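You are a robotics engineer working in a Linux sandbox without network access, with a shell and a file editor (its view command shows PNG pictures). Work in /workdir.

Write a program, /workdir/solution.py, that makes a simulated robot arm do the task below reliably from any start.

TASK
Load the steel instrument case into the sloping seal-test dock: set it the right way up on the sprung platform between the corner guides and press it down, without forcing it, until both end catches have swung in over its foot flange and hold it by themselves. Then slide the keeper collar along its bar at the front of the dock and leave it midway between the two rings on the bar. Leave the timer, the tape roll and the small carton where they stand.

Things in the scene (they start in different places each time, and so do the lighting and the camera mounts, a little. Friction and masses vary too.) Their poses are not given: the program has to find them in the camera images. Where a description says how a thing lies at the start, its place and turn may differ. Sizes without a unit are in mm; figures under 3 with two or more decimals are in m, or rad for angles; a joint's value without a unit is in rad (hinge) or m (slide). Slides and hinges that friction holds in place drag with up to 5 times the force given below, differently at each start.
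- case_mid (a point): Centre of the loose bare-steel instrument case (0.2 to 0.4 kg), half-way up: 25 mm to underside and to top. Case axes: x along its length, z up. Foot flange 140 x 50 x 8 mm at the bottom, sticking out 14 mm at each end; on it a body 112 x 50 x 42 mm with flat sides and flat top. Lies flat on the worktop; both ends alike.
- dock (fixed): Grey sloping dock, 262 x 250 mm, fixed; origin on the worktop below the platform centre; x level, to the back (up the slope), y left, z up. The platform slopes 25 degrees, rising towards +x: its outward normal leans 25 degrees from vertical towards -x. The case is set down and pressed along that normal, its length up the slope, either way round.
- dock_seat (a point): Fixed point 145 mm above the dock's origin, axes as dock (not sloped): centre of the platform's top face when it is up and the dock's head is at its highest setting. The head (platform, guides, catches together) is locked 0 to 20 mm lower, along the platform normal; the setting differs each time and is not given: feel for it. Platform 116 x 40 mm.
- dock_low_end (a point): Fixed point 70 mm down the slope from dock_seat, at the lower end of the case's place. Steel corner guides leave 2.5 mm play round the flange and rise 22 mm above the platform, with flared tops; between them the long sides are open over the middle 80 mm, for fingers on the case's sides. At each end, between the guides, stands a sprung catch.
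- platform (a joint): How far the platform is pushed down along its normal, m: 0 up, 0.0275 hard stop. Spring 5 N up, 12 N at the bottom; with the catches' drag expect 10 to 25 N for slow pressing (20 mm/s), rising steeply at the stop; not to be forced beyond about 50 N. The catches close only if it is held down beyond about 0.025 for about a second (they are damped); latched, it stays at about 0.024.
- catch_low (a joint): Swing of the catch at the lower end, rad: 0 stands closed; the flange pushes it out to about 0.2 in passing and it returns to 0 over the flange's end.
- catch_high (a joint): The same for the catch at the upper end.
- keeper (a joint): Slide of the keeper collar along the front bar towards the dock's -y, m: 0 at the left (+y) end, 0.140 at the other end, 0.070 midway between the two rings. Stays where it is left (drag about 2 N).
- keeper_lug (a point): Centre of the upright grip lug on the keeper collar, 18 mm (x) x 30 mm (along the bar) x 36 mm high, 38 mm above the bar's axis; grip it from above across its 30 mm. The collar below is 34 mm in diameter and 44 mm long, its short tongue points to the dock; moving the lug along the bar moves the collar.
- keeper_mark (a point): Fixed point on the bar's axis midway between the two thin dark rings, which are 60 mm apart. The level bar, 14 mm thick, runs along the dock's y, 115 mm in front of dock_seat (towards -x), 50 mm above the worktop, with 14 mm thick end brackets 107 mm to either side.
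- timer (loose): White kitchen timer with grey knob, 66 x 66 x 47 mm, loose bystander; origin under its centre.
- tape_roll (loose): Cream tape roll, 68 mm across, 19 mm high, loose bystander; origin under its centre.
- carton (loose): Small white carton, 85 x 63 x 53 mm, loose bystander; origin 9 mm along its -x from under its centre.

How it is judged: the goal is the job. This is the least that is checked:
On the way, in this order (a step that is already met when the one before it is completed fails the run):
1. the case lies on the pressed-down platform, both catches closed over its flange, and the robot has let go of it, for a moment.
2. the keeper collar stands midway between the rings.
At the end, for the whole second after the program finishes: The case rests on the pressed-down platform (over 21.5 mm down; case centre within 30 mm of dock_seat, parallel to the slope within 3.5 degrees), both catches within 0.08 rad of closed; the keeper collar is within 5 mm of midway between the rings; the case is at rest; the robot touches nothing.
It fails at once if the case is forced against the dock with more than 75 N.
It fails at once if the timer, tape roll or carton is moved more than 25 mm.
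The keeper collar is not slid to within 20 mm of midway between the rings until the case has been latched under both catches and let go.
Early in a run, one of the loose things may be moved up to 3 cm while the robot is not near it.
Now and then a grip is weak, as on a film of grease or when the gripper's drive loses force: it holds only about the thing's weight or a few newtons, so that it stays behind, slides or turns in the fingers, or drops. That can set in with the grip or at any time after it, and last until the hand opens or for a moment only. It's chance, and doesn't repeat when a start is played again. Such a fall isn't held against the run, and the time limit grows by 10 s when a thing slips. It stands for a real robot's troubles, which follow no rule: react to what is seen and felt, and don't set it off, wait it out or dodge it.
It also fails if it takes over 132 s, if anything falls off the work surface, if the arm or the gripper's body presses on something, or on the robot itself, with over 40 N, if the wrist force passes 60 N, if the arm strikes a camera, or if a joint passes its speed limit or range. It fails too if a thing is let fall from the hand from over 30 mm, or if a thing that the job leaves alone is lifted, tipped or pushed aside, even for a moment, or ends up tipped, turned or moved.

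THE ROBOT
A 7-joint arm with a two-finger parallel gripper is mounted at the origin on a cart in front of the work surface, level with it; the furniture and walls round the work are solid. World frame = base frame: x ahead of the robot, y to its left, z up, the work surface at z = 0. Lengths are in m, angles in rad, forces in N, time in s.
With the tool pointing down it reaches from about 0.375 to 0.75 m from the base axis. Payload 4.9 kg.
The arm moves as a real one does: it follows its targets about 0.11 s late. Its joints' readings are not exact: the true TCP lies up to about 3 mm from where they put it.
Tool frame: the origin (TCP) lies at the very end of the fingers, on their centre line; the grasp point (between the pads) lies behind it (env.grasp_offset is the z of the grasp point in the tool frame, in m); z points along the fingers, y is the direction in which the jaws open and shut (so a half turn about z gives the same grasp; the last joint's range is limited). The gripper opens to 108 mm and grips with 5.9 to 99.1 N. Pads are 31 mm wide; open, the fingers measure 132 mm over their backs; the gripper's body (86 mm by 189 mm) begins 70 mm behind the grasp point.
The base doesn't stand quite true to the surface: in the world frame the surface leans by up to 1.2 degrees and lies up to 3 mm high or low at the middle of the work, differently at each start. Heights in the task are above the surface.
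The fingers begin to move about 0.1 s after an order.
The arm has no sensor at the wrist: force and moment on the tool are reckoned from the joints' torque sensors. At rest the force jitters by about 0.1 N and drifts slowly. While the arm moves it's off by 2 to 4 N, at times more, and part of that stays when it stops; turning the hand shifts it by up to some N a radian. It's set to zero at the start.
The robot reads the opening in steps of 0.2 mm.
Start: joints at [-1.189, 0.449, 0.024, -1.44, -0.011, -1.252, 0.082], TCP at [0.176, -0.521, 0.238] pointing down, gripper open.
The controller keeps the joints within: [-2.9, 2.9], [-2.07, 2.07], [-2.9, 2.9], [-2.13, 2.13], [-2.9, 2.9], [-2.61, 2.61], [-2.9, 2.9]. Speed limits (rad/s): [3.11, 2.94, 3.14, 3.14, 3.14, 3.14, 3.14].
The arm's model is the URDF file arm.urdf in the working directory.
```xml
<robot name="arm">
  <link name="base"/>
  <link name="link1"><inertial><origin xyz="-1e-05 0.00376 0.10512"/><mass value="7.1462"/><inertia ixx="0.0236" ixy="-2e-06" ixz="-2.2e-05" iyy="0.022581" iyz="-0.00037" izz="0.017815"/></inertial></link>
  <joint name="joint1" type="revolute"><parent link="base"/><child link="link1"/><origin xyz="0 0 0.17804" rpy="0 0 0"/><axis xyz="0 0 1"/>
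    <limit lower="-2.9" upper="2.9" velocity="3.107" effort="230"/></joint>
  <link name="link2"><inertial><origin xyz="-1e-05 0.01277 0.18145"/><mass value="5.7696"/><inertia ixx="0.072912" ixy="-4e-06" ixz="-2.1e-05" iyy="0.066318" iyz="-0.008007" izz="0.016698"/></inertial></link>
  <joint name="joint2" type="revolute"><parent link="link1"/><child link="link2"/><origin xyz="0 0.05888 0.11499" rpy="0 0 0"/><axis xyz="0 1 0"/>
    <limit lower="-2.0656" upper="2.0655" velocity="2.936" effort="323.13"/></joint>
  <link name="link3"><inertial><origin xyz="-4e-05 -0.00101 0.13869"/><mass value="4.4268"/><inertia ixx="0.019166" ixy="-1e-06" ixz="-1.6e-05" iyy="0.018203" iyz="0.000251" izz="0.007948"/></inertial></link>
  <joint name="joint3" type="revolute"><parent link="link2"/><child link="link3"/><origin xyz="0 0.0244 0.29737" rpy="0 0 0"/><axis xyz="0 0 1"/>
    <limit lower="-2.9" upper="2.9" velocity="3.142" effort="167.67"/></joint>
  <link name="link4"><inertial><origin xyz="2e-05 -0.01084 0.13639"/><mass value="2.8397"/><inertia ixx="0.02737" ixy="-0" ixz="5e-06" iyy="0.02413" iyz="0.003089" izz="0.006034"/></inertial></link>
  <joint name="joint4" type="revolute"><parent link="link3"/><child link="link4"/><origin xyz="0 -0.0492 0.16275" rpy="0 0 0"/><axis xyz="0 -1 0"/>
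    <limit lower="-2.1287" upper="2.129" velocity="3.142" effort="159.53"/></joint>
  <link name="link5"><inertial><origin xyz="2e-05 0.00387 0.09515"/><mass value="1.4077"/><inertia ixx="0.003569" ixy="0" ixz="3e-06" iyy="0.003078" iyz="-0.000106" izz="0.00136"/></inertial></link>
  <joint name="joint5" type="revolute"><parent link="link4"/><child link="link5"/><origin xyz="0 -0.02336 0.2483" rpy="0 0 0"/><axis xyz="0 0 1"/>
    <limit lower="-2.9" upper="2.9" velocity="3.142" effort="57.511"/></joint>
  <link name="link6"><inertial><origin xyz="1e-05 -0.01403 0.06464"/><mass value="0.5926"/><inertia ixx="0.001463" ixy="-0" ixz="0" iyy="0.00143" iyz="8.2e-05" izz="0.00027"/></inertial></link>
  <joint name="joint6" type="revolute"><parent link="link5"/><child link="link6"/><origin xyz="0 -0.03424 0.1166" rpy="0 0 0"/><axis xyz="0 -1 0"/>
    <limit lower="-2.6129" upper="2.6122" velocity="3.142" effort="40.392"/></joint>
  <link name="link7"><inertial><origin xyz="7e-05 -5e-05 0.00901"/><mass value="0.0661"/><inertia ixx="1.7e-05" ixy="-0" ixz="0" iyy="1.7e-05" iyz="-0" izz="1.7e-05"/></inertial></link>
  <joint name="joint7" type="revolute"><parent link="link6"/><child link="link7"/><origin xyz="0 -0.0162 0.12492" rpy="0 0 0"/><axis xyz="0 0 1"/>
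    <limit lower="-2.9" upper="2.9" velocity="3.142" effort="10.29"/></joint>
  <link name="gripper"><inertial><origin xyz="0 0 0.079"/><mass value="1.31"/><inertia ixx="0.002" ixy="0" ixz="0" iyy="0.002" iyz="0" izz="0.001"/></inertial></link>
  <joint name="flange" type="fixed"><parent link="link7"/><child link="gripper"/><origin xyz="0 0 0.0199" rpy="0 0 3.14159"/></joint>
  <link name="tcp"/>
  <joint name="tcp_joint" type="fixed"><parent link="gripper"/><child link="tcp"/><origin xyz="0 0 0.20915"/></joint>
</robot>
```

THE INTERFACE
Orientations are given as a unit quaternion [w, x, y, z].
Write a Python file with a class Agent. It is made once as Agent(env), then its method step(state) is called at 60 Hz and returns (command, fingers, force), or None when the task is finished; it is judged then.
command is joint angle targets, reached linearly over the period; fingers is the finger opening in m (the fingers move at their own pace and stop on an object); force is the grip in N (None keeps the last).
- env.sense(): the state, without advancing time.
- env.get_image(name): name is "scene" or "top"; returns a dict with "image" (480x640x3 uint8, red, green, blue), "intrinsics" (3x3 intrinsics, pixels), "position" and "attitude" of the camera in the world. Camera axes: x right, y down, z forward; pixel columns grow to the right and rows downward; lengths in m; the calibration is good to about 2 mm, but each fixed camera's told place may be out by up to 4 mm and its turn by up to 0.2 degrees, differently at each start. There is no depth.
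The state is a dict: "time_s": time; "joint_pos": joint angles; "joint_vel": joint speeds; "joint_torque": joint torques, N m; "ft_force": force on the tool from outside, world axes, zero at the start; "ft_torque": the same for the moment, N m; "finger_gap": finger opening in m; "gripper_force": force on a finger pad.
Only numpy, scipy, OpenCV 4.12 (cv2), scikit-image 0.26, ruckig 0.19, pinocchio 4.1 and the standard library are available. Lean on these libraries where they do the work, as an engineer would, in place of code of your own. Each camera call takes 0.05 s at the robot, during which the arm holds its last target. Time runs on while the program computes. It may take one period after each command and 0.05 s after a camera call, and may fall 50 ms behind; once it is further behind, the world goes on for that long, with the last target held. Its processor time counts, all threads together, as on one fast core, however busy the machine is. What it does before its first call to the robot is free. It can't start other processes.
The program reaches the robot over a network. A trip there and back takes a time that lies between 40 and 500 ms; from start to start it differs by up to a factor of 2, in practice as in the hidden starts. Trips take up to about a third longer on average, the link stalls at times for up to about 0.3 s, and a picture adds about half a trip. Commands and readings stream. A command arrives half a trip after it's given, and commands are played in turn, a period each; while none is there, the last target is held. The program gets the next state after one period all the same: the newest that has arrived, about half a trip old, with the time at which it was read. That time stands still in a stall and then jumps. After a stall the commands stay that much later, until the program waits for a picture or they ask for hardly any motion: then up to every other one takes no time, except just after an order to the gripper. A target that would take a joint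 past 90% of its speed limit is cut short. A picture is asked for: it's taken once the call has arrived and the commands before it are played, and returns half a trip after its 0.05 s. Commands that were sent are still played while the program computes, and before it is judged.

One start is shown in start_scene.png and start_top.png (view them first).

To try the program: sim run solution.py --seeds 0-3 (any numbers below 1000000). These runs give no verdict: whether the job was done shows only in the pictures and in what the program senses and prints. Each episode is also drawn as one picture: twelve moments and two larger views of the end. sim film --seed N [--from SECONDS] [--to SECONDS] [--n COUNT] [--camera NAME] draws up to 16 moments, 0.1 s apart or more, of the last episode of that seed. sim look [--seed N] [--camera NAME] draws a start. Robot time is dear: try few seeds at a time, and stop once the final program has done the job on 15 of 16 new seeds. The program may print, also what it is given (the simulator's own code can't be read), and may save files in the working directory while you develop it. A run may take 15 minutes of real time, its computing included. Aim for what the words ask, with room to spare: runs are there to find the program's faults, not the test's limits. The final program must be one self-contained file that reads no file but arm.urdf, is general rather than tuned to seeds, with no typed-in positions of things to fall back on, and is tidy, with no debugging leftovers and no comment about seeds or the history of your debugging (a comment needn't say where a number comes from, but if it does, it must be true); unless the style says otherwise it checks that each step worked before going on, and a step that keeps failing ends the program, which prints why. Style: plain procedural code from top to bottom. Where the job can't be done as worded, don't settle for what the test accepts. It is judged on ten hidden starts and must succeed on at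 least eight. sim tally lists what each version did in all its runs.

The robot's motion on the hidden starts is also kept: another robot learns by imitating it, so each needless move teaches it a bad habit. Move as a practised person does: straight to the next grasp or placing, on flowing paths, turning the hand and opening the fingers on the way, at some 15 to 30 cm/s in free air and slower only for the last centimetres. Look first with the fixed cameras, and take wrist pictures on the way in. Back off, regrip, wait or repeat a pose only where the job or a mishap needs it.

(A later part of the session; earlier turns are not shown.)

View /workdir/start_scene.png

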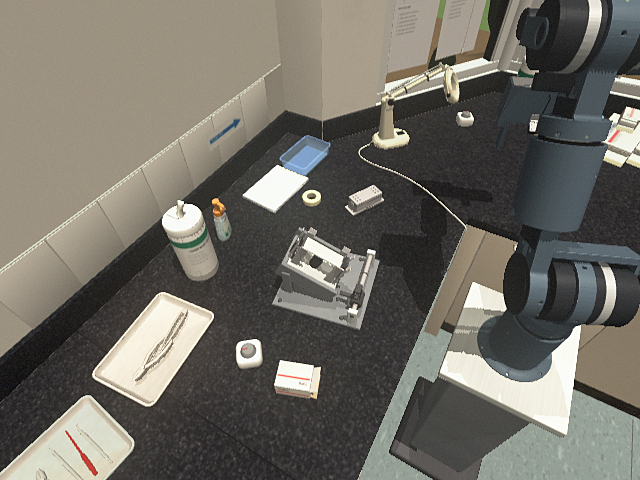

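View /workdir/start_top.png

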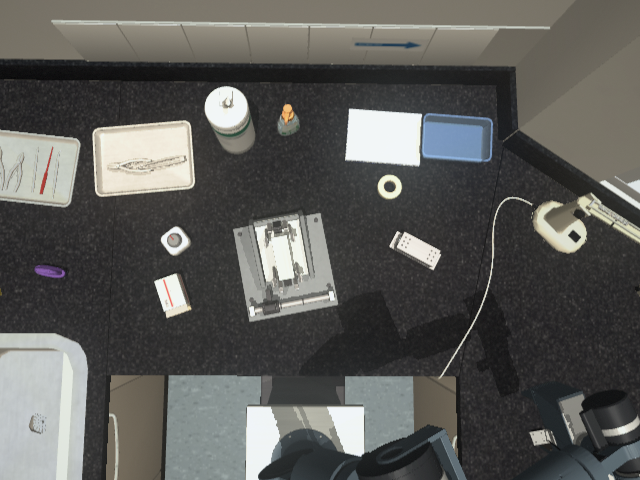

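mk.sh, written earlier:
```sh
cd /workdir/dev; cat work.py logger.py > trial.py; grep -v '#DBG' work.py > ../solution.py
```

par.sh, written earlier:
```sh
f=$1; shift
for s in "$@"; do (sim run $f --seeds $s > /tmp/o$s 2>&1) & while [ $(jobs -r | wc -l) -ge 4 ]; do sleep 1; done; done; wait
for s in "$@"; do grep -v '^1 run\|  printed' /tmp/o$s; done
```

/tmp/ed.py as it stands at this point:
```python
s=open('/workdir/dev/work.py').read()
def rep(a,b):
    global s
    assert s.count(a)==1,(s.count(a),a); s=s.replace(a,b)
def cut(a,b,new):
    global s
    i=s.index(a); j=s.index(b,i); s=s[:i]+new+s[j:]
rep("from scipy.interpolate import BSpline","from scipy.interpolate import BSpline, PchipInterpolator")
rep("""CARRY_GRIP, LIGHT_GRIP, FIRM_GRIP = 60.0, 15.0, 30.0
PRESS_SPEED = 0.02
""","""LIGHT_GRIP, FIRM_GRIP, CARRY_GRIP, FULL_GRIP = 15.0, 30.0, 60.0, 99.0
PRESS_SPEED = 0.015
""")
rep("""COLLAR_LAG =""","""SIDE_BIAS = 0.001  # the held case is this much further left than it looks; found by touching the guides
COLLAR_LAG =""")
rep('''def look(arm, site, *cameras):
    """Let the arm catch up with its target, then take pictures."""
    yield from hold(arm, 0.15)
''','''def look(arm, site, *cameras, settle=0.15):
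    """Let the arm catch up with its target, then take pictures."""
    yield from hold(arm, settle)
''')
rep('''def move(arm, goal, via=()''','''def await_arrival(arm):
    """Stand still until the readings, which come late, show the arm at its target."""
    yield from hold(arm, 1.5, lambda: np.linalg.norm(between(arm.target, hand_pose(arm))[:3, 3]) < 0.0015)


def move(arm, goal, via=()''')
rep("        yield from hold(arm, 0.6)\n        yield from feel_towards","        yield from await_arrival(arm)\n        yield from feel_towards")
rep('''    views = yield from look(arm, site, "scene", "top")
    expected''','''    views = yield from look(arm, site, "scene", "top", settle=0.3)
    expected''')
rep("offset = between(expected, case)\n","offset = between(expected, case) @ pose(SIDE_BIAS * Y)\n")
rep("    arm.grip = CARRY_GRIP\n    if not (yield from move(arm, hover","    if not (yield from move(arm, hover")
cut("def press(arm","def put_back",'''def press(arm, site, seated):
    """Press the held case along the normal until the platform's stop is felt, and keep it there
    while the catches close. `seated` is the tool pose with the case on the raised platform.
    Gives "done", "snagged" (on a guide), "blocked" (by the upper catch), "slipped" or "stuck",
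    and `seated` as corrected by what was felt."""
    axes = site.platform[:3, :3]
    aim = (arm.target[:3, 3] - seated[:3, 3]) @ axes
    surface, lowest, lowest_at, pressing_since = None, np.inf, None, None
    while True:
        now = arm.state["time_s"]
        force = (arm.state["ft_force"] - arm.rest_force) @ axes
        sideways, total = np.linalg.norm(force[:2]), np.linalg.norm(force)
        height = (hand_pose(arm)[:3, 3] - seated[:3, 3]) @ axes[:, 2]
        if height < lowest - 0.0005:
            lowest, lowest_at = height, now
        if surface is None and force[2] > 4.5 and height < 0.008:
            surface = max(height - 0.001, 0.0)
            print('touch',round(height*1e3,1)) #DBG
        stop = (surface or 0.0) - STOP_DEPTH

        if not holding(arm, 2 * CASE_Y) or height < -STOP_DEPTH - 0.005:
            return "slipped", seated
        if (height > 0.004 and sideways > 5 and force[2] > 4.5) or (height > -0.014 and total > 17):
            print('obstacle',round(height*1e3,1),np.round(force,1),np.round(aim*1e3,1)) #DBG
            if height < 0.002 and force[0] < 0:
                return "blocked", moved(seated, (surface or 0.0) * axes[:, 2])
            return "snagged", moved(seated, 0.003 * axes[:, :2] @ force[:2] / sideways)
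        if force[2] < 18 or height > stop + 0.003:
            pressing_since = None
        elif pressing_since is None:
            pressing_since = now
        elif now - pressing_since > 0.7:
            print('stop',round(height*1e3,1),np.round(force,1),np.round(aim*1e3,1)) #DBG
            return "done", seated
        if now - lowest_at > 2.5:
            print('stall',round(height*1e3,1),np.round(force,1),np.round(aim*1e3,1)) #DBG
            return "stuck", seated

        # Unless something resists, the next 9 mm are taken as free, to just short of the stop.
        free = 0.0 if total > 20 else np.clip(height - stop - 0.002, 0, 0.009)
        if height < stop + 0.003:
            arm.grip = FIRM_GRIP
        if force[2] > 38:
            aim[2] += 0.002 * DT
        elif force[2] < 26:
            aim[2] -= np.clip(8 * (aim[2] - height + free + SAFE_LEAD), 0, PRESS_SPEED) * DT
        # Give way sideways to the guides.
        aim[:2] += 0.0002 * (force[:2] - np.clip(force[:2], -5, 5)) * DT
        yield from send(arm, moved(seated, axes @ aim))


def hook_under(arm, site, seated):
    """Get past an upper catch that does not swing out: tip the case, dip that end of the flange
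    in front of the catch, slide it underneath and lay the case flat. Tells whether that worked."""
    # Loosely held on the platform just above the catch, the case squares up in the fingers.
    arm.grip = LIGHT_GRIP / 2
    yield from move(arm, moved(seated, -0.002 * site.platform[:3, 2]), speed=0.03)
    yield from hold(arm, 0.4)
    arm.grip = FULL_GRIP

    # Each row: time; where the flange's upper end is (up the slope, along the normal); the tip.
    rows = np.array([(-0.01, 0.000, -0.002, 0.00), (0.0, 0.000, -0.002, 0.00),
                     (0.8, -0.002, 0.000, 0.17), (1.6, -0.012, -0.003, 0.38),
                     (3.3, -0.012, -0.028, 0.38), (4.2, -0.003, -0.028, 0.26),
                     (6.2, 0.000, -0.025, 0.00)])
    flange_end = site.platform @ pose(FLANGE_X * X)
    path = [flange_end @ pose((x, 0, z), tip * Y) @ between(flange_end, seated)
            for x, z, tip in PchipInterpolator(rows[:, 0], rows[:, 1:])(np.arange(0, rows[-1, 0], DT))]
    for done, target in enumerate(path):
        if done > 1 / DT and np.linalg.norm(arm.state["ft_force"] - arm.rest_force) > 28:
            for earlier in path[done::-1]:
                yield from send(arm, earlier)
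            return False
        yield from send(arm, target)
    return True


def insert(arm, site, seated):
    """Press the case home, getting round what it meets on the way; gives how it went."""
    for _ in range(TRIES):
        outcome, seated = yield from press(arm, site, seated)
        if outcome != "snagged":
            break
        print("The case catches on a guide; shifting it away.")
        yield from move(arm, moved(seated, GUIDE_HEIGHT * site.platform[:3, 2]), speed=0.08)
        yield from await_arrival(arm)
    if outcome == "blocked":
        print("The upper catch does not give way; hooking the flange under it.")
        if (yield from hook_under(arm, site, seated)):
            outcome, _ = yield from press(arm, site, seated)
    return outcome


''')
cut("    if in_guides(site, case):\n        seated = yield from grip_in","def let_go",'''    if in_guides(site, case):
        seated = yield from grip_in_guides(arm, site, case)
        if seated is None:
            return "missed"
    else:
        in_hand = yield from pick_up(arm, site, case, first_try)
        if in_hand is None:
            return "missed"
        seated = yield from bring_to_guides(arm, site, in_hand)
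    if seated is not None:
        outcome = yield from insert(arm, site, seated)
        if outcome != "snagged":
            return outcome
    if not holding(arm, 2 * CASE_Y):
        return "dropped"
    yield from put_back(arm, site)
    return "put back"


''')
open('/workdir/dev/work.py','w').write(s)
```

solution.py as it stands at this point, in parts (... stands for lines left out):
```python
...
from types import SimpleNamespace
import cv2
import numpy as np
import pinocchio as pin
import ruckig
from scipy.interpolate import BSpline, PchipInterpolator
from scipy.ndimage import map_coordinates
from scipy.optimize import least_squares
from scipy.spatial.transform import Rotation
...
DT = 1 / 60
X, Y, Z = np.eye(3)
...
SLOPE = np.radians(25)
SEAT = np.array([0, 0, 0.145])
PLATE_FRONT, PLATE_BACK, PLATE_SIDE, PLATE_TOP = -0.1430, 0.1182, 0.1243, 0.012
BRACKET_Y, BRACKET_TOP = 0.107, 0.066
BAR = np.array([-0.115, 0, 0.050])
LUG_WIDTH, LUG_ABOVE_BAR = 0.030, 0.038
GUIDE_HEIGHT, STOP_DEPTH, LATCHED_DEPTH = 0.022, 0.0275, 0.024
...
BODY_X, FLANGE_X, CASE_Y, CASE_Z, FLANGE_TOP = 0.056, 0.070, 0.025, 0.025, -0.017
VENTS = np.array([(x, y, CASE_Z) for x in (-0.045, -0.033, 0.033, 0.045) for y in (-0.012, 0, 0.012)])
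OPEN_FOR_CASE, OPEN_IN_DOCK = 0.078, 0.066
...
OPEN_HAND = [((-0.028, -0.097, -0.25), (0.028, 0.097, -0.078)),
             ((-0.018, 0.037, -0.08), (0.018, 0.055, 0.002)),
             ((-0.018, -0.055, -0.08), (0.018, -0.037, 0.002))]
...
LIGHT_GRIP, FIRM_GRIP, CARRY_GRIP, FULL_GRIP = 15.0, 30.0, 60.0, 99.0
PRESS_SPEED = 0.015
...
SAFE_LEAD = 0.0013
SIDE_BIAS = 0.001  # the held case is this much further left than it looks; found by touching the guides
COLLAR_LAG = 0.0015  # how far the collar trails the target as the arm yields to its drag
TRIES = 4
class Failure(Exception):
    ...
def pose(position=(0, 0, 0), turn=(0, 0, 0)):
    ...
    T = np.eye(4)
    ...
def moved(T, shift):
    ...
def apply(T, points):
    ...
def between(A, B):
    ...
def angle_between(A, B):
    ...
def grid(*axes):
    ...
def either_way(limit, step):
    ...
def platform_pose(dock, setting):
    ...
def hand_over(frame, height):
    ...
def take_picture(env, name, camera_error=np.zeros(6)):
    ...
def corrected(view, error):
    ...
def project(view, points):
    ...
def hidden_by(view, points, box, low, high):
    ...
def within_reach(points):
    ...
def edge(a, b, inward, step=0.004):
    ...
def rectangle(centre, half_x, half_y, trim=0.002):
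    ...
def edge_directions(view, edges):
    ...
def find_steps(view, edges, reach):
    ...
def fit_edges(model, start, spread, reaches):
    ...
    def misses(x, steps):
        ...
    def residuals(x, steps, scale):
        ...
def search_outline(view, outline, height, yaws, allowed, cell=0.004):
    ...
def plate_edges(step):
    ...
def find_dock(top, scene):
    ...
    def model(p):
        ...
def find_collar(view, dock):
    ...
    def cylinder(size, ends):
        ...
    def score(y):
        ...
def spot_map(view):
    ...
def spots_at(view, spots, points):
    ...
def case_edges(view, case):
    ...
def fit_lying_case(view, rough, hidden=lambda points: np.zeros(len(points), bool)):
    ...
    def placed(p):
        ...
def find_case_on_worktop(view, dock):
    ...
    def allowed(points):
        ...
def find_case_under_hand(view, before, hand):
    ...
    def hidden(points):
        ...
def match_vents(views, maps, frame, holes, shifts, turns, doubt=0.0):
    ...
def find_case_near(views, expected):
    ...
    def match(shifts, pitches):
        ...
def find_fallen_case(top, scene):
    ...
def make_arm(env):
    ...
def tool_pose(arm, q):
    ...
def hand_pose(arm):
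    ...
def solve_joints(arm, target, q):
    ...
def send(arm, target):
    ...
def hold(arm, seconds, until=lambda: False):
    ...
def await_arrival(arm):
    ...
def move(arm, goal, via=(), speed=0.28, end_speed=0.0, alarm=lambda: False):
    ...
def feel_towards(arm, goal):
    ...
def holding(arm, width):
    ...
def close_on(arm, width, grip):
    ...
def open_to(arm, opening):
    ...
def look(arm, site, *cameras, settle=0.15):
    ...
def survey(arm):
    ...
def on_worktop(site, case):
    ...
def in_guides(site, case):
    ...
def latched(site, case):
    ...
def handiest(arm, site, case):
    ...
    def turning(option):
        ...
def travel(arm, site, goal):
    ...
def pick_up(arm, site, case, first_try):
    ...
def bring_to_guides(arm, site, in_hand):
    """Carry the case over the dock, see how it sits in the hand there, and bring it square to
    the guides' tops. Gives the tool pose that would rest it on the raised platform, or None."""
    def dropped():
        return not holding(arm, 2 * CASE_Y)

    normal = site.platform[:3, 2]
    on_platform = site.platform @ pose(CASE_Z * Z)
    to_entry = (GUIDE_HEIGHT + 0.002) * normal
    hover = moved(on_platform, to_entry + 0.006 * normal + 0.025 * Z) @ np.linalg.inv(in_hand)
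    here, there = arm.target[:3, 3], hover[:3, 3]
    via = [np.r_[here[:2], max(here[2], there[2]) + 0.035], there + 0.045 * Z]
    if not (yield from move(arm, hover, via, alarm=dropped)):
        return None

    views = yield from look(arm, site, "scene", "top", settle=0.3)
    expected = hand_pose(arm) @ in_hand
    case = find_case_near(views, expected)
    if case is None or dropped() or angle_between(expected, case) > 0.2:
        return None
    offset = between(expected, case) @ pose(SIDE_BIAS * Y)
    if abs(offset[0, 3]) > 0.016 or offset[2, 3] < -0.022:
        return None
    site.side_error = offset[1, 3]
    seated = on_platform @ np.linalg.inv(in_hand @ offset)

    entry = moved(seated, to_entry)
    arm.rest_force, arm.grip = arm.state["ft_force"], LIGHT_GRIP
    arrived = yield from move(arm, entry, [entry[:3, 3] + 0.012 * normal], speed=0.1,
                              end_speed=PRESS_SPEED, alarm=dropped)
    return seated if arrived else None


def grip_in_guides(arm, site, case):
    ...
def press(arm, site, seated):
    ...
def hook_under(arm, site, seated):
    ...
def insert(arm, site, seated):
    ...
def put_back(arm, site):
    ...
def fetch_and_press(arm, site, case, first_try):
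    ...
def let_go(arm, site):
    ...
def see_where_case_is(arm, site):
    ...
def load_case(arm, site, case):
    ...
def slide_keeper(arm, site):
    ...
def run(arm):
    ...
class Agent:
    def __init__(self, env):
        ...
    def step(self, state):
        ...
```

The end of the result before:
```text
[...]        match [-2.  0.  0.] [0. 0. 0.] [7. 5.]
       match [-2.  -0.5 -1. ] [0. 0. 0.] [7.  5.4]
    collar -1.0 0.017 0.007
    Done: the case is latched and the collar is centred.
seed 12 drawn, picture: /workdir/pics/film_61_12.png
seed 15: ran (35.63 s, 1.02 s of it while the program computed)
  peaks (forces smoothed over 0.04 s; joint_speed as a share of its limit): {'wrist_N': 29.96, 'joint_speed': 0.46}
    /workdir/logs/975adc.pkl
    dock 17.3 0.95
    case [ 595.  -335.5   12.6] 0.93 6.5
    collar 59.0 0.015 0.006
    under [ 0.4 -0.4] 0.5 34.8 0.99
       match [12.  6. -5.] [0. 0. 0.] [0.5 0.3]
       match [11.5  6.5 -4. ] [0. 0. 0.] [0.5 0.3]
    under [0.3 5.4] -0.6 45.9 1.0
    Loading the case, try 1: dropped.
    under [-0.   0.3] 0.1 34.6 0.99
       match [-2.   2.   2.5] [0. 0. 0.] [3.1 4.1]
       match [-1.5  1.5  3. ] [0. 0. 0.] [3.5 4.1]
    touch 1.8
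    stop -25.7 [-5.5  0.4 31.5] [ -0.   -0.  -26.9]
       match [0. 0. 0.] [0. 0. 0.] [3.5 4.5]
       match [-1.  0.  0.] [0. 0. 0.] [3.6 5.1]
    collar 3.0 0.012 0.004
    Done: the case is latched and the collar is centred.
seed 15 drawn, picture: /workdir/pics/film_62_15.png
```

```bash
cd /workdir && python3 dev/show.py d073e4 12.5 27 15; python3 dev/show.py 975adc 5.5 11 10
```

View /workdir/pics/film_61_12.png

```text
 570 12.60 [-3.5 -2.0 13.9] [-3.5 -2.0 21.0] F [-2.3  0.3 -1.4] M [3.2 6.3 1.2] gap 50.0 15
 585 12.87 [-3.5 -2.0 10.2] [-3.5 -2.0 17.0] F [-2.0  0.4 -1.8] M [2.2 7.0 1.1] gap 50.0 15
 600 13.12 [-3.5 -2.0  6.4] [-3.5 -2.0 13.3] F [-3.6  0.3  4.6] M [4.2 5.8 2.0] gap 50.0 15
 615 13.38 [-3.5 -2.0  2.7] [-3.9 -2.1 10.2] F [-6.8  0.2 10.9] M [ 5.3 15.3  0.3] gap 50.0 15
 630 13.63 [-3.5 -2.0  3.1] [-5.5 -2.4  6.3] F [-12.2   0.1  19.3] M [ 7.7 30.6 -1.1] gap 50.0 15
 645 13.87 [-3.5 -2.0 10.5] [-5.9 -2.4  2.9] F [-9.4 -0.1 15.7] M [ 5.0 23.2  0.5] gap 50.0 7
 660 14.10 [-3.5 -2.0 12.0] [-4.7 -2.4  2.2] F [-3.8 -2.0  6.6] M [ 1.5 15.3  1.2] gap 50.0 8
 675 14.38 [-3.5 -2.0 12.0] [-3.1 -1.7 10.7] F [-2.3 -0.7  0.4] M [-0.5 12.0 -0.2] gap 50.0 7
 690 14.63 [-3.4 -2.0 13.4] [-2.7 -1.5 12.1] F [-1.5 -0.9 -1.6] M [2.8 6.7 0.5] gap 50.0 7
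 705 14.88 [-3.0 -2.0 18.3] [-3.7 -2.2 12.1] F [-0.1 -0.0  0.3] M [ 2.4  5.3 -0.5] gap 49.7 99
 720 15.13 [-2.4 -2.0 24.0] [-3.7 -1.7 14.7] F [ 0.5  0.0 -6.3] M [-3.5 -0.0  2.4] gap 49.7 99
 735 15.32 [-2.2 -2.0 28.7] [-4.1 -2.1 18.9] F [-1.6 -0.8 -5.0] M [-0.9 10.0 -1.4] gap 49.7 99
 750 15.62 [-3.4 -2.0 33.8] [-2.4 -2.6 25.7] F [-2.8  1.1 -4.5] M [-4.2  4.1  3.3] gap 49.7 99
 765 15.86 [-4.7 -2.0 37.1] [-2.5 -2.5 31.0] F [-3.6 -0.5 -4.3] M [-0.1  1.6  2.5] gap 49.7 99
 780 16.12 [-5.1 -2.0 36.7] [-3.6 -2.7 35.5] F [-2.0 -0.1 -3.4] M [0.5 1.6 0.5] gap 49.7 99
 795 16.38 [-5.1 -2.0 33.6] [-4.7 -2.5 37.4] F [-1.2 -1.1 -4.0] M [ 1.0  2.6 -2.0] gap 49.7 99
 810 16.62 [-5.1 -2.0 29.0] [-5.3 -2.0 36.5] F [-2.3 -0.7  0.4] M [-0.5  2.1  0.6] gap 49.7 99
 825 16.88 [-5.1 -2.0 23.9] [-5.3 -1.9 32.5] F [-2.7 -1.0  3.2] M [ 2.5 -0.2  0.7] gap 49.7 99
 840 17.12 [-5.1 -2.0 19.0] [-5.2 -1.9 27.6] F [-3.1 -0.7  4.8] M [4.9 0.5 0.2] gap 49.7 99
 855 17.30 [-5.1 -2.0 14.9] [-5.3 -1.9 24.0] F [-4.4 -0.9  5.1] M [5.4 0.5 1.4] gap 49.7 99
 870 17.63 [-5.1 -2.0 12.6] [-5.2 -1.9 17.5] F [-3.4  0.3  7.5] M [ 6.8  3.3 -0.2] gap 49.7 99
 885 17.82 [-4.8 -2.0 12.0] [-5.2 -1.8 15.4] F [-4.4  0.4  7.3] M [5.4 3.5 1.4] gap 49.7 99
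 900 18.12 [-3.2 -2.0 10.1] [-5.2 -1.8 12.7] F [-4.0  0.6  8.9] M [6.9 2.3 1.2] gap 49.7 99
 915 18.32 [-1.3 -2.0  7.3] [-4.6 -1.9 11.2] F [-4.5  1.3  9.0] M [6.4 3.3 1.7] gap 49.7 99
 930 18.62 [-0.4 -2.0  4.6] [-1.5 -2.3  8.9] F [-1.2 -0.6  7.4] M [ 2.7 -1.4  0.3] gap 49.7 99
 945 18.88 [-0.8 -2.0  2.4] [ 0.2 -2.3  6.2] F [-1.7 -0.5  8.8] M [ 5.4 -2.5  0.7] gap 49.7 99
 960 19.13 [-1.1 -2.0  0.3] [ 0.6 -2.3  3.6] F [-1.3  0.8  8.9] M [ 3.2 -0.1  1.1] gap 49.7 99
 975 19.36 [-1.5 -2.0 -1.7] [ 0.3 -2.2  1.6] F [-1.2  0.6  8.7] M [2.6 2.3 0.0] gap 49.7 99
 990 19.57 [-1.8 -2.0 -3.7] [-0.1 -2.3 -0.2] F [-2.9  0.1  7.9] M [3.1 0.6 1.9] gap 49.7 99
1005 19.87 [-2.2 -2.0 -5.6] [-0.5 -2.2 -2.3] F [-1.0  0.1  9.3] M [ 3.3  2.5 -0.3] gap 49.7 99
1020 20.13 [-2.6 -2.0 -7.4] [-0.9 -2.2 -4.3] F [-0.8 -0.1  9.2] M [ 4.3  4.4 -1.4] gap 49.7 99
1035 20.37 [-3.0 -2.0 -9.2] [-1.3 -2.2 -5.7] F [ 1.5 -0.0 -1.3] M [ 2.9  3.9 -1.2] gap 49.7 99
1050 20.62 [ -3.5  -2.0 -10.9] [-1.9 -2.1 -7.7] F [ 3.3 -0.3 -7.7] M [-1.7 -3.3  0.7] gap 49.7 99
1065 20.86 [ -3.4  -2.0 -12.6] [-2.3 -2.1 -9.5] F [ 5.1 -1.9 -9.4] M [ 3.3 -1.8 -2.0] gap 49.7 99
1080 21.12 [ -3.3  -2.0 -12.8] [ -3.0  -2.1 -11.6] F [ 5.0 -1.1 -4.3] M [ 4.0 -0.2 -1.9] gap 49.7 99
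1095 21.38 [ -3.3  -2.0 -13.2] [ -3.1  -2.0 -12.0] F [-0.2 -0.1  8.5] M [ 6.9  8.4 -0.8] gap 49.8 30
1110 21.60 [ -3.3  -2.0 -13.5] [ -3.1  -2.0 -12.3] F [-0.4 -0.8  8.2] M [ 5.5  6.8 -0.0] gap 49.8 30
1125 21.85 [ -3.3  -2.0 -13.8] [ -3.1  -2.0 -12.7] F [-0.3 -0.6  7.5] M [6.1 5.2 0.0] gap 49.8 30
1140 22.10 [ -3.3  -2.0 -14.1] [ -3.1  -2.0 -12.9] F [ 0.2 -0.1  8.2] M [ 4.9  6.8 -0.5] gap 49.8 30
1155 22.35 [ -3.3  -2.0 -14.5] [ -3.1  -2.0 -13.3] F [-0.1  0.3  8.7] M [4.9 4.9 0.6] gap 49.8 30
1170 22.59 [ -3.3  -2.0 -14.7] [ -3.1  -2.0 -13.6] F [-0.1 -0.5  8.1] M [5.7 5.1 0.2] gap 49.8 30
1185 22.88 [ -3.3  -2.0 -15.1] [ -3.1  -2.0 -14.0] F [-0.1 -0.3  8.9] M [6.8 4.0 0.4] gap 49.8 30
1200 23.13 [ -3.3  -2.0 -15.4] [ -3.2  -2.0 -14.3] F [-0.5 -0.7  9.0] M [8.0 2.5 0.9] gap 49.8 30
1215 23.34 [ -3.3  -2.0 -15.8] [ -3.2  -2.0 -14.6] F [-0.4 -0.9  9.1] M [8.5 2.9 0.5] gap 49.8 30
1230 23.63 [ -3.3  -2.0 -16.1] [ -3.2  -2.0 -15.0] F [-0.0 -0.3  8.7] M [6.3 3.0 0.4] gap 49.8 30
1245 23.87 [ -3.3  -2.0 -16.4] [ -3.2  -2.0 -15.2] F [0.8 0.0 8.0] M [ 4.8  4.4 -0.2] gap 49.8 30
1260 24.12 [ -3.3  -2.0 -16.7] [ -3.2  -2.0 -15.4] F [-0.3  0.1 13.6] M [ 5.4  7.6 -0.7] gap 49.8 30
1275 24.36 [ -3.3  -2.0 -16.7] [ -3.2  -2.0 -15.4] F [-1.2  0.5 19.9] M [ 6.4  9.5 -0.4] gap 49.8 30
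1290 24.62 [ -3.3  -2.0 -16.8] [ -3.2  -2.0 -15.5] F [-1.6  0.3 23.7] M [ 6.8 10.7 -0.6] gap 49.8 30
1305 24.88 [ -3.3  -2.0 -16.8] [ -3.2  -2.0 -15.5] F [-2.1  0.3 24.6] M [ 6.8 11.8 -0.6] gap 49.8 30
1320 25.11 [ -3.3  -2.0 -16.8] [ -3.2  -2.0 -15.5] F [-2.1  0.3 24.5] M [ 6.7 11.7 -0.5] gap 49.8 30
1335 25.38 [ -3.3  -2.0 -16.8] [ -3.2  -2.0 -15.5] F [ 0.3 -1.0  7.5] M [-0.8  5.0  0.2] gap 50.1 2
1350 25.62 [ -3.3  -2.0 -13.7] [ -4.0  -2.2 -16.9] F [0.7 1.0 1.6] M [ 1.0  5.9 -0.6] gap 65.7 0
1365 25.85 [-3.3 -2.0 21.7] [ -3.6  -2.2 -16.9] F [-0.2  1.3  1.9] M [0.5 3.9 1.0] gap 66.0 0
1380 26.12 [-3.3 -2.0 78.0] [ -4.1  -2.0 -13.4] F [ 0.1 -0.9 -1.7] M [ 1.3  6.5 -1.0] gap 66.0 0
1395 26.37 [ -3.3  -2.0 104.1] [-3.4 -2.2 25.4] F [-0.1 -0.7 -1.6] M [ 0.1  6.3 -0.5] gap 66.0 0
1410 26.62 [ -3.3  -2.0 105.0] [-2.9 -2.2 81.5] F [-0.4 -0.8  0.3] M [0.8 5.4 0.1] gap 66.0 0
 220 5.62 [  80.7 -487.0 -165.4] [  84.4 -486.9 -155.5] F [-0.1 -1.2  1.6] M [ 4.1 -2.2 -1.4] gap 78.1 0
 230 5.83 [  80.7 -487.0 -165.4] [  80.0 -487.0 -165.6] F [-3.0 -2.2  2.9] M [ 6.4 -5.8  2.0] gap 78.1 0
 240 5.98 [  80.7 -487.0 -165.4] [  80.4 -487.0 -165.7] F [-1.8 -2.2  3.0] M [ 6.0 -4.4  0.4] gap 70.8 0
 250 6.12 [  80.7 -487.0 -165.4] [  80.7 -487.0 -165.5] F [-2.0 -2.0  3.1] M [ 6.0 -5.1  1.2] gap 54.1 0
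 260 6.25 [  81.1 -487.0 -164.5] [  80.7 -487.0 -165.4] F [-2.1 -1.4  3.0] M [ 4.9 -5.7  2.0] gap 49.8 60
 270 6.46 [  86.6 -486.4 -152.4] [  80.8 -487.0 -165.4] F [-2.2 -1.6  2.4] M [ 4.2 -5.6  2.0] gap 50.0 17
 280 6.57 [  99.3 -483.1 -122.7] [  80.8 -487.0 -165.4] F [-2.1 -1.5  2.4] M [ 3.9 -5.6  2.2] gap 50.0 17
 290 6.57 [ 114.9 -472.8  -81.4] [  80.8 -487.0 -165.4] F [-2.1 -1.5  2.4] M [ 3.9 -5.6  2.2] gap 50.0 17
 300 6.97 [ 126.9 -453.4  -40.8] [  82.7 -486.8 -160.4] F [-2.6 -1.1 -0.5] M [ 2.0 -1.6  0.9] gap 50.0 17
 310 7.14 [ 133.2 -424.7   -4.8] [  83.5 -486.5 -156.8] F [-3.0 -3.0 -2.3] M [ 2.1 -3.4  0.7] gap 50.0 17
 320 7.33 [ 133.5 -388.3   24.2] [  96.6 -483.8 -128.0] F [-2.1 -3.7 -2.2] M [-7.0 -9.5  6.5] gap 48.6 4
 330 7.45 [ 129.5 -353.8   42.8] [ 109.2 -478.1  -98.0] F [-1.5 -1.8  0.4] M [ 1.8 -2.4  1.1] gap 38.8 0
 340 7.66 [ 127.3 -340.8   48.2] [ 127.2 -457.5  -46.0] F [-2.5 -1.9  0.6] M [ 1.3 -3.2  2.9] gap 38.1 0
 350 7.83 [ 127.3 -340.8   48.2] [ 134.1 -430.2   -8.8] F [-1.4 -2.6  0.4] M [ 1.4 -1.1  0.3] gap 38.1 0
 360 7.97 [ 127.3 -340.8   48.2] [ 135.6 -398.7   18.9] F [-1.4 -2.6  1.8] M [ 3.4 -2.0 -0.3] gap 38.1 0
 370 8.12 [ 127.3 -340.8   48.2] [ 133.0 -364.8   40.0] F [-1.0 -1.5  2.0] M [ 4.4 -0.1 -1.7] gap 38.1 0
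 380 8.31 [ 127.3 -340.8   48.2] [ 129.8 -341.4   51.0] F [-1.4 -0.3  0.5] M [ 2.0  1.9 -0.8] gap 38.1 0
 390 8.40 [ 127.3 -340.8   48.2] [ 129.0 -340.1   50.5] F [-1.2 -2.9  1.7] M [ 3.5 -0.6 -1.1] gap 40.9 0
 400 8.62 [ 127.3 -340.8   48.2] [ 127.4 -341.1   48.1] F [-0.7 -0.5  2.6] M [ 3.1 -1.6  0.6] gap 68.6 0
 410 8.68 [ 127.3 -340.8   48.2] [ 127.3 -341.2   48.0] F [-0.8 -0.6  2.5] M [ 3.2 -1.7  0.6] gap 74.4 0
 420 10.45 [ 128.5 -344.7   47.8] [ 127.3 -340.9   48.2] F [-1.4 -0.9  2.3] M [ 3.0 -1.9  0.9] gap 78.1 0
 430 10.62 [ 133.9 -364.6   44.4] [ 127.3 -340.9   48.2] F [-1.4 -1.0  2.3] M [ 2.9 -2.0  0.9] gap 78.1 0
 440 10.80 [ 141.3 -401.3   32.8] [ 127.3 -340.9   48.2] F [-1.5 -0.8  2.3] M [ 3.1 -2.1  0.9] gap 78.1 0
 450 10.94 [ 142.9 -439.9    7.3] [ 128.5 -343.6   48.4] F [-2.1  0.4  2.7] M [ 3.4 -2.2  1.7] gap 78.1 0
```

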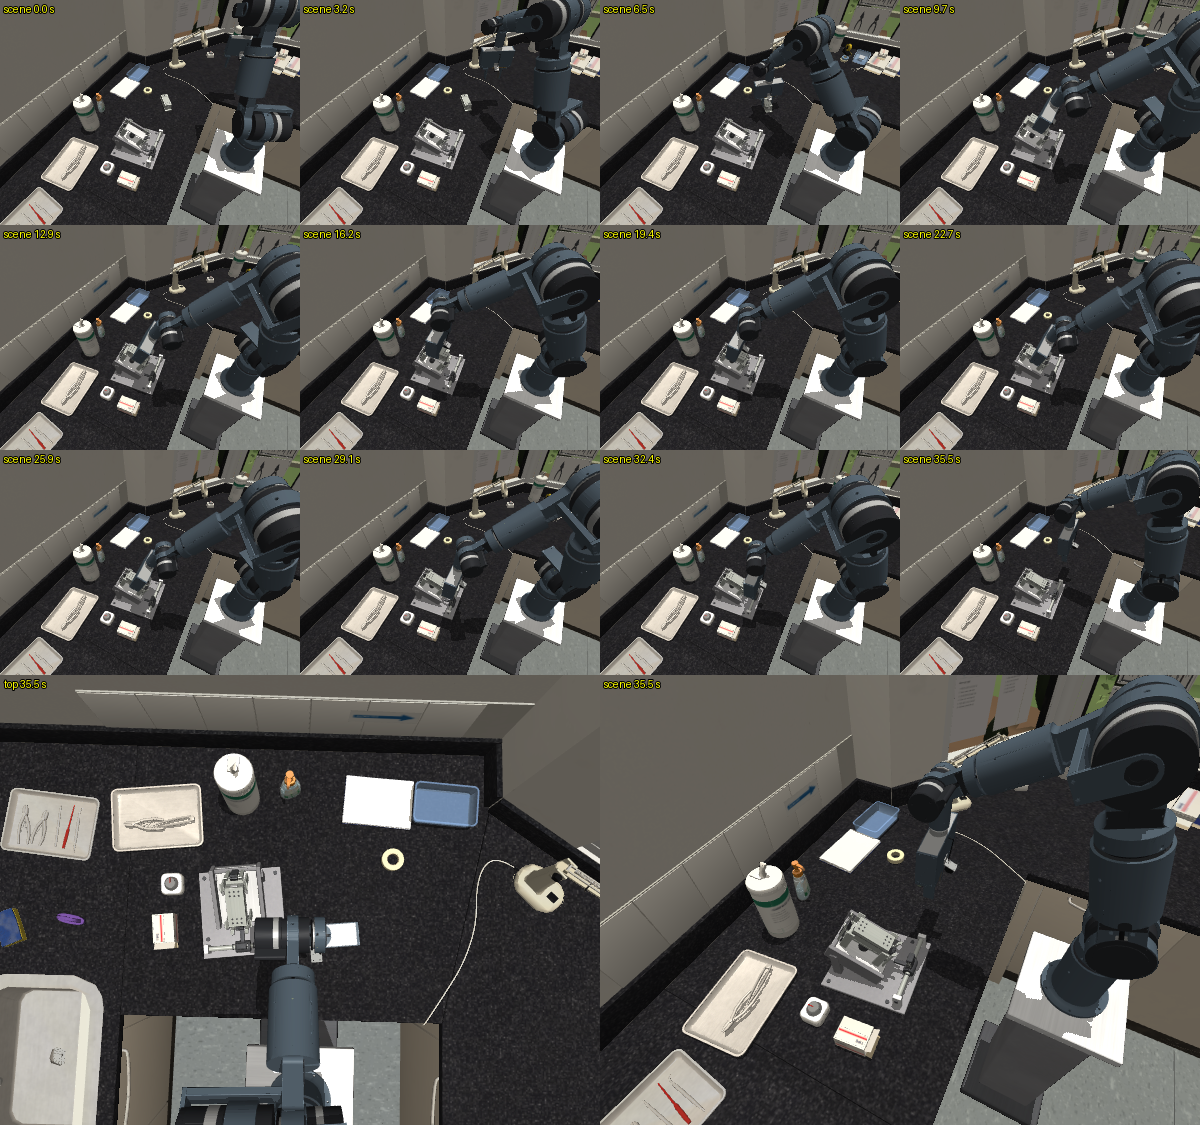

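```bash
cd /workdir && cat > /tmp/ed.py <<'E'
s=open('/workdir/dev/work.py').read()
def rep(a,b):
    global s
    assert s.count(a)==1,(s.count(a),a); s=s.replace(a,b)
rep("(6.2, 0.000, -0.025, 0.00)","(6.2, 0.000, -0.026, 0.00)")
rep('''        return not holding(arm, 2 * CASE_Y)

    normal''','''        return not holding(arm, 2 * CASE_Y)

    def losing_it():
        barely_lifted = arm.target[2, 3] < here[2] + 0.02
        return dropped() or (barely_lifted and arm.state["gripper_force"] < 0.4 * CARRY_GRIP)

    normal''')
rep("move(arm, hover, via, alarm=dropped)","move(arm, hover, via, alarm=losing_it)")
rep('''    arm.grip = CARRY_GRIP
    yield from travel(arm, site, moved(place, 0.07 * Z))
    arm.grip = LIGHT_GRIP / 2
    if holding(arm, 2 * CASE_Y):
        yield from move(arm, place, speed=0.04)
        yield from hold(arm, 0.2)
''','''    if np.linalg.norm(between(place, arm.target)[:3, 3]) > 0.07:
        arm.grip = CARRY_GRIP
        yield from travel(arm, site, moved(place, 0.07 * Z))
    arm.grip = LIGHT_GRIP / 2
    yield from move(arm, place, speed=0.04, alarm=lambda: not holding(arm, 2 * CASE_Y))
    yield from hold(arm, 0.2)
''')
open('/workdir/dev/work.py','w').write(s)
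E
python3 /tmp/ed.py && sh dev/mk.sh && bash dev/par.sh dev/trial.py 2 17 11 15 | grep -v 'match\|drawn'
```

```text
seed 2: ran (33.5 s, 0.6 s of it while the program computed)
  peaks (forces smoothed over 0.04 s; joint_speed as a share of its limit): {'wrist_N': 26.52, 'joint_speed': 0.38}
    /workdir/logs/a7e3b3.pkl
    dock 1.2 0.95
    case [ 524.6 -179.8   22.6] 0.92 7.0
    collar 58.0 0.017 0.011
    under [16.3  7.6] 0.1 29.2 0.84
    touch 0.4
    obstacle -4.5 [-7.8  0.7 16.2] [ -0.    0.  -11.5]
    The upper catch does not give way; hooking the flange under it.
    touch -22.3
    stop -29.1 [-0.9  1.5 29.6] [  0.    0.  -30.3]
    collar 2.0 0.017 0.009
    Done: the case is latched and the collar is centred.
seed 17: ran (37.98 s, 0.85 s of it while the program computed)
  peaks (forces smoothed over 0.04 s; joint_speed as a share of its limit): {'wrist_N': 30.9, 'joint_speed': 0.41}
    /workdir/logs/7dba4b.pkl
    dock 1.9 0.95
    case [ 460.5 -340.9   20.7] 0.91 7.6
    collar 63.0 0.017 0.006
    under [-5.5  2.3] 0.1 32.6 0.84
    touch 3.3
    obstacle -6.4 [-5.5  1.  16.1] [ -0.   -0.  -15.1]
    The upper catch does not give way; hooking the flange under it.
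    touch -26.7
    stop -30.4 [ 0.7  2.2 33.1] [  0.5   0.  -31.6]
    collar 0.0 0.015 0.007
    Done: the case is latched and the collar is centred.
seed 11: ran (23.94 s, 0.93 s of it while the program computed)
  peaks (forces smoothed over 0.04 s; joint_speed as a share of its limit): {'wrist_N': 41.5, 'joint_speed': 0.44}
    /workdir/logs/370bd4.pkl
    dock 10.0 0.91
    case [ 408.4 -131.9   26.5] 0.96 6.9
    collar 35.0 0.016 0.005
    under [-1.   1.4] -0.8 35.7 0.84
    touch 1.6
    stop -25.8 [-5.6 -2.2 43.8] [ -0.   -0.  -26.3]
    collar 0.0 0.015 0.005
    Done: the case is latched and the collar is centred.
seed 15: ran (28.2 s, 0.93 s of it while the program computed)
  peaks (forces smoothed over 0.04 s; joint_speed as a share of its limit): {'wrist_N': 30.97, 'joint_speed': 0.46}
    /workdir/logs/8b4343.pkl
    dock 17.3 0.95
    case [ 595.  -335.5   12.6] 0.93 6.5
    collar 59.0 0.015 0.006
    under [ 0.4 -0.3] 0.5 34.8 0.99
    touch 0.6
    stop -27.3 [-4.3 -1.3 34. ] [ -0.   -0.  -28.5]
    collar 3.0 0.012 0.004
    Done: the case is latched and the collar is centred.
```

```bash
cd /workdir && cat > /tmp/ed.py <<'E'
s=open('/workdir/dev/work.py').read()
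def rep(a,b):
    global s
    assert s.count(a)==1,(s.count(a),a); s=s.replace(a,b)
rep("surface = max(height - 0.001, 0.0)","surface = max(height, 0.0)")
rep("(3.3, -0.012, -0.028, 0.38), (4.2, -0.003, -0.028, 0.26)","(3.3, -0.012, -0.029, 0.38), (4.2, -0.003, -0.029, 0.26)")
open('/workdir/dev/work.py','w').write(s)
E
python3 /tmp/ed.py && sh dev/mk.sh
mkx(){ sed "s/pose(SIDE_BIAS \* Y)/pose(SIDE_BIAS * Y + $2)/" dev/trial.py > dev/x$1.py; }
mkx 1 "0.004*X"; mkx 2 "-0.004*X"; mkx 3 "0.004*Y"
python3 - <<'E'
s=open('/workdir/dev/trial.py').read()
s=s.replace('''    if case is None or dropped() or''','''    arm.n=getattr(arm,'n',0)+1
    if arm.n==2 or case is None or dropped() or''').replace('''        return dropped() or (barely_lifted and''','''        if not hasattr(arm,'n') and arm.target[2,3]>here[2]+.015: arm.n=1; return True
        return dropped() or (barely_lifted and''')
open('/workdir/dev/x4.py','w').write(s)
E
(sim run dev/x1.py --seeds 18 >/tmp/o1 & sim run dev/x2.py --seeds 19 >/tmp/o2 & sim run dev/x3.py --seeds 20 >/tmp/o3 & sim run dev/x4.py --seeds 21 >/tmp/o4; wait); cat /tmp/o[1-4] | grep -v 'drawn\|1 run'
```

```text
seed 18: ran (32.33 s, 0.68 s of it while the program computed)
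  peaks (forces smoothed over 0.04 s; joint_speed as a share of its limit): {'wrist_N': 32.96, 'joint_speed': 0.36}
  printed:
    /workdir/logs/53efee.pkl
    dock 10.6 0.92
    case [ 487.2 -278.9   22. ] 0.92 6.7
    collar 64.0 0.016 0.009
    under [12.1 28.8] -0.4 33.6 0.72
       match [0.  2.  2.5] [0. 0. 0.] [3.4 3.4]
       match [-1.   2.5  2.5] [0. 0. 0.] [4.2 3.7]
    obstacle 11.1 [ 5.  -0.5  5.5] [ 0.  -0.   3.1]
    The case catches on a guide; shifting it away.
    touch 5.3
    stop -26.4 [-3.7  2.4 34.6] [  0.   -0.  -27.6]
       match [-2.  -2.  -2.5] [0. 0. 0.] [6.6 2.8]
       match [-1. -1.  0.] [0. 0. 0.] [7.1 3.6]
    collar 0.0 0.016 0.008
    Done: the case is latched and the collar is centred.
seed 19: ran (29.3 s, 0.65 s of it while the program computed)
  peaks (forces smoothed over 0.04 s; joint_speed as a share of its limit): {'wrist_N': 32.62, 'joint_speed': 0.32}
  printed:
    /workdir/logs/a304f3.pkl
    dock 15.5 0.94
    case [ 486.8 -121.4   22.6] 0.88 6.5
    collar 67.0 0.016 0.006
    under [-0.9  1.2] -0.0 31.9 0.93
       match [2. 4. 0.] [0. 0. 0.] [3.9 3.7]
       match [2.5 4.5 1.5] [0. 0. 0.] [4.3 3.8]
    obstacle 10.4 [-5.4  0.8  5.3] [ 0.  -0.   4.6]
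    The case catches on a guide; shifting it away.
    touch 3.3
    stop -28.1 [-4.6 -1.1 34.7] [  0.    0.  -29.3]
       match [0. 0. 0.] [0. 0. 0.] [4.4 4.5]
       match [ 0.  0. -1.] [0. 0. 0.] [4.5 4.7]
    collar -1.0 0.011 0.006
    Done: the case is latched and the collar is centred.
seed 20: ran (38.28 s, 0.7 s of it while the program computed)
  peaks (forces smoothed over 0.04 s; joint_speed as a share of its limit): {'wrist_N': 35.45, 'joint_speed': 0.41}
  printed:
    /workdir/logs/69b695.pkl
    dock -0.8 0.87
    case [ 455.3 -206.8   32.4] 0.89 6.6
    collar 53.0 0.013 0.006
    under [23.9  8.7] 0.1 29.9 0.82
       match [2. 4. 5.] [0. 0. 0.] [4.  3.8]
       match [1.5 3.5 4.5] [0. 0. 0.] [4.2 4. ]
    obstacle 16.5 [-2.   5.8  5.1] [-0.  -0.   8.5]
    The case catches on a guide; shifting it away.
    touch 7.0
    stop -24.1 [-2.4  5.5 36.7] [  0.    0.4 -25. ]
       match [-2. -2.  0.] [0. 0. 0.] [5.8 5.7]
       match [-2.5 -1.   2. ] [0. 0. 0.] [6.2 7. ]
    collar -4.0 0.016 0.006
    collar -1.0 0.016 0.006
    Done: the case is latched and the collar is centred.
seed 21: ran (56.51 s, 1.37 s of it while the program computed)
  peaks (forces smoothed over 0.04 s; joint_speed as a share of its limit): {'wrist_N': 27.22, 'joint_speed': 0.6}
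  printed:
    /workdir/logs/ed871a.pkl
    dock 5.9 0.94
    case [ 563.1 -214.8   30.3] 0.93 6.2
    collar 56.0 0.012 0.006
    under [ 1.4 -0.2] -0.1 29.9 0.89
       match [-8. -2.  0.] [0. 0. 0.] [0.2 0.3]
       match [-9. -2. -1.] [0. 0. 0.] [0.3 0.4]
    under [-0.2  0.7] -0.5 39.1 0.92
    Loading the case, try 1: put back.
    under [-0.1 -0.1] 0.0 30.0 0.88
       match [-4.  6.  5.] [0. 0. 0.] [3.4 2.8]
       match [-3.5  5.5  4. ] [0. 0. 0.] [3.4 3.5]
       match [-8. -2.  0.] [0. 0. 0.] [0.2 0.3]
       match [-8.5 -2.   0. ] [0. 0. 0.] [0.2 0.3]
    under [-0.2  0.7] -0.2 39.3 0.92
    Loading the case, try 2: put back.
    under [-0.1 -0.2] 0.1 30.3 0.88
       match [-4.  6.  5.] [0. 0. 0.] [3.1 2.8]
       match [-3.   5.   4.5] [0. 0. 0.] [3.4 3.6]
    obstacle 13.5 [5.1 0.4 6.9] [-0.  -0.   4.5]
    The case catches on a guide; shifting it away.
    touch 7.8
    stop -21.7 [-5.4  0.8 28.6] [ -0.  -0. -23.]
       match [0. 0. 0.] [0. 0. 0.] [3.  3.4]
       match [0.5 0.  0.5] [0. 0. 0.] [3.1 3.3]
    collar 2.0 0.013 0.006
    Done: the case is latched and the collar is centred.
```

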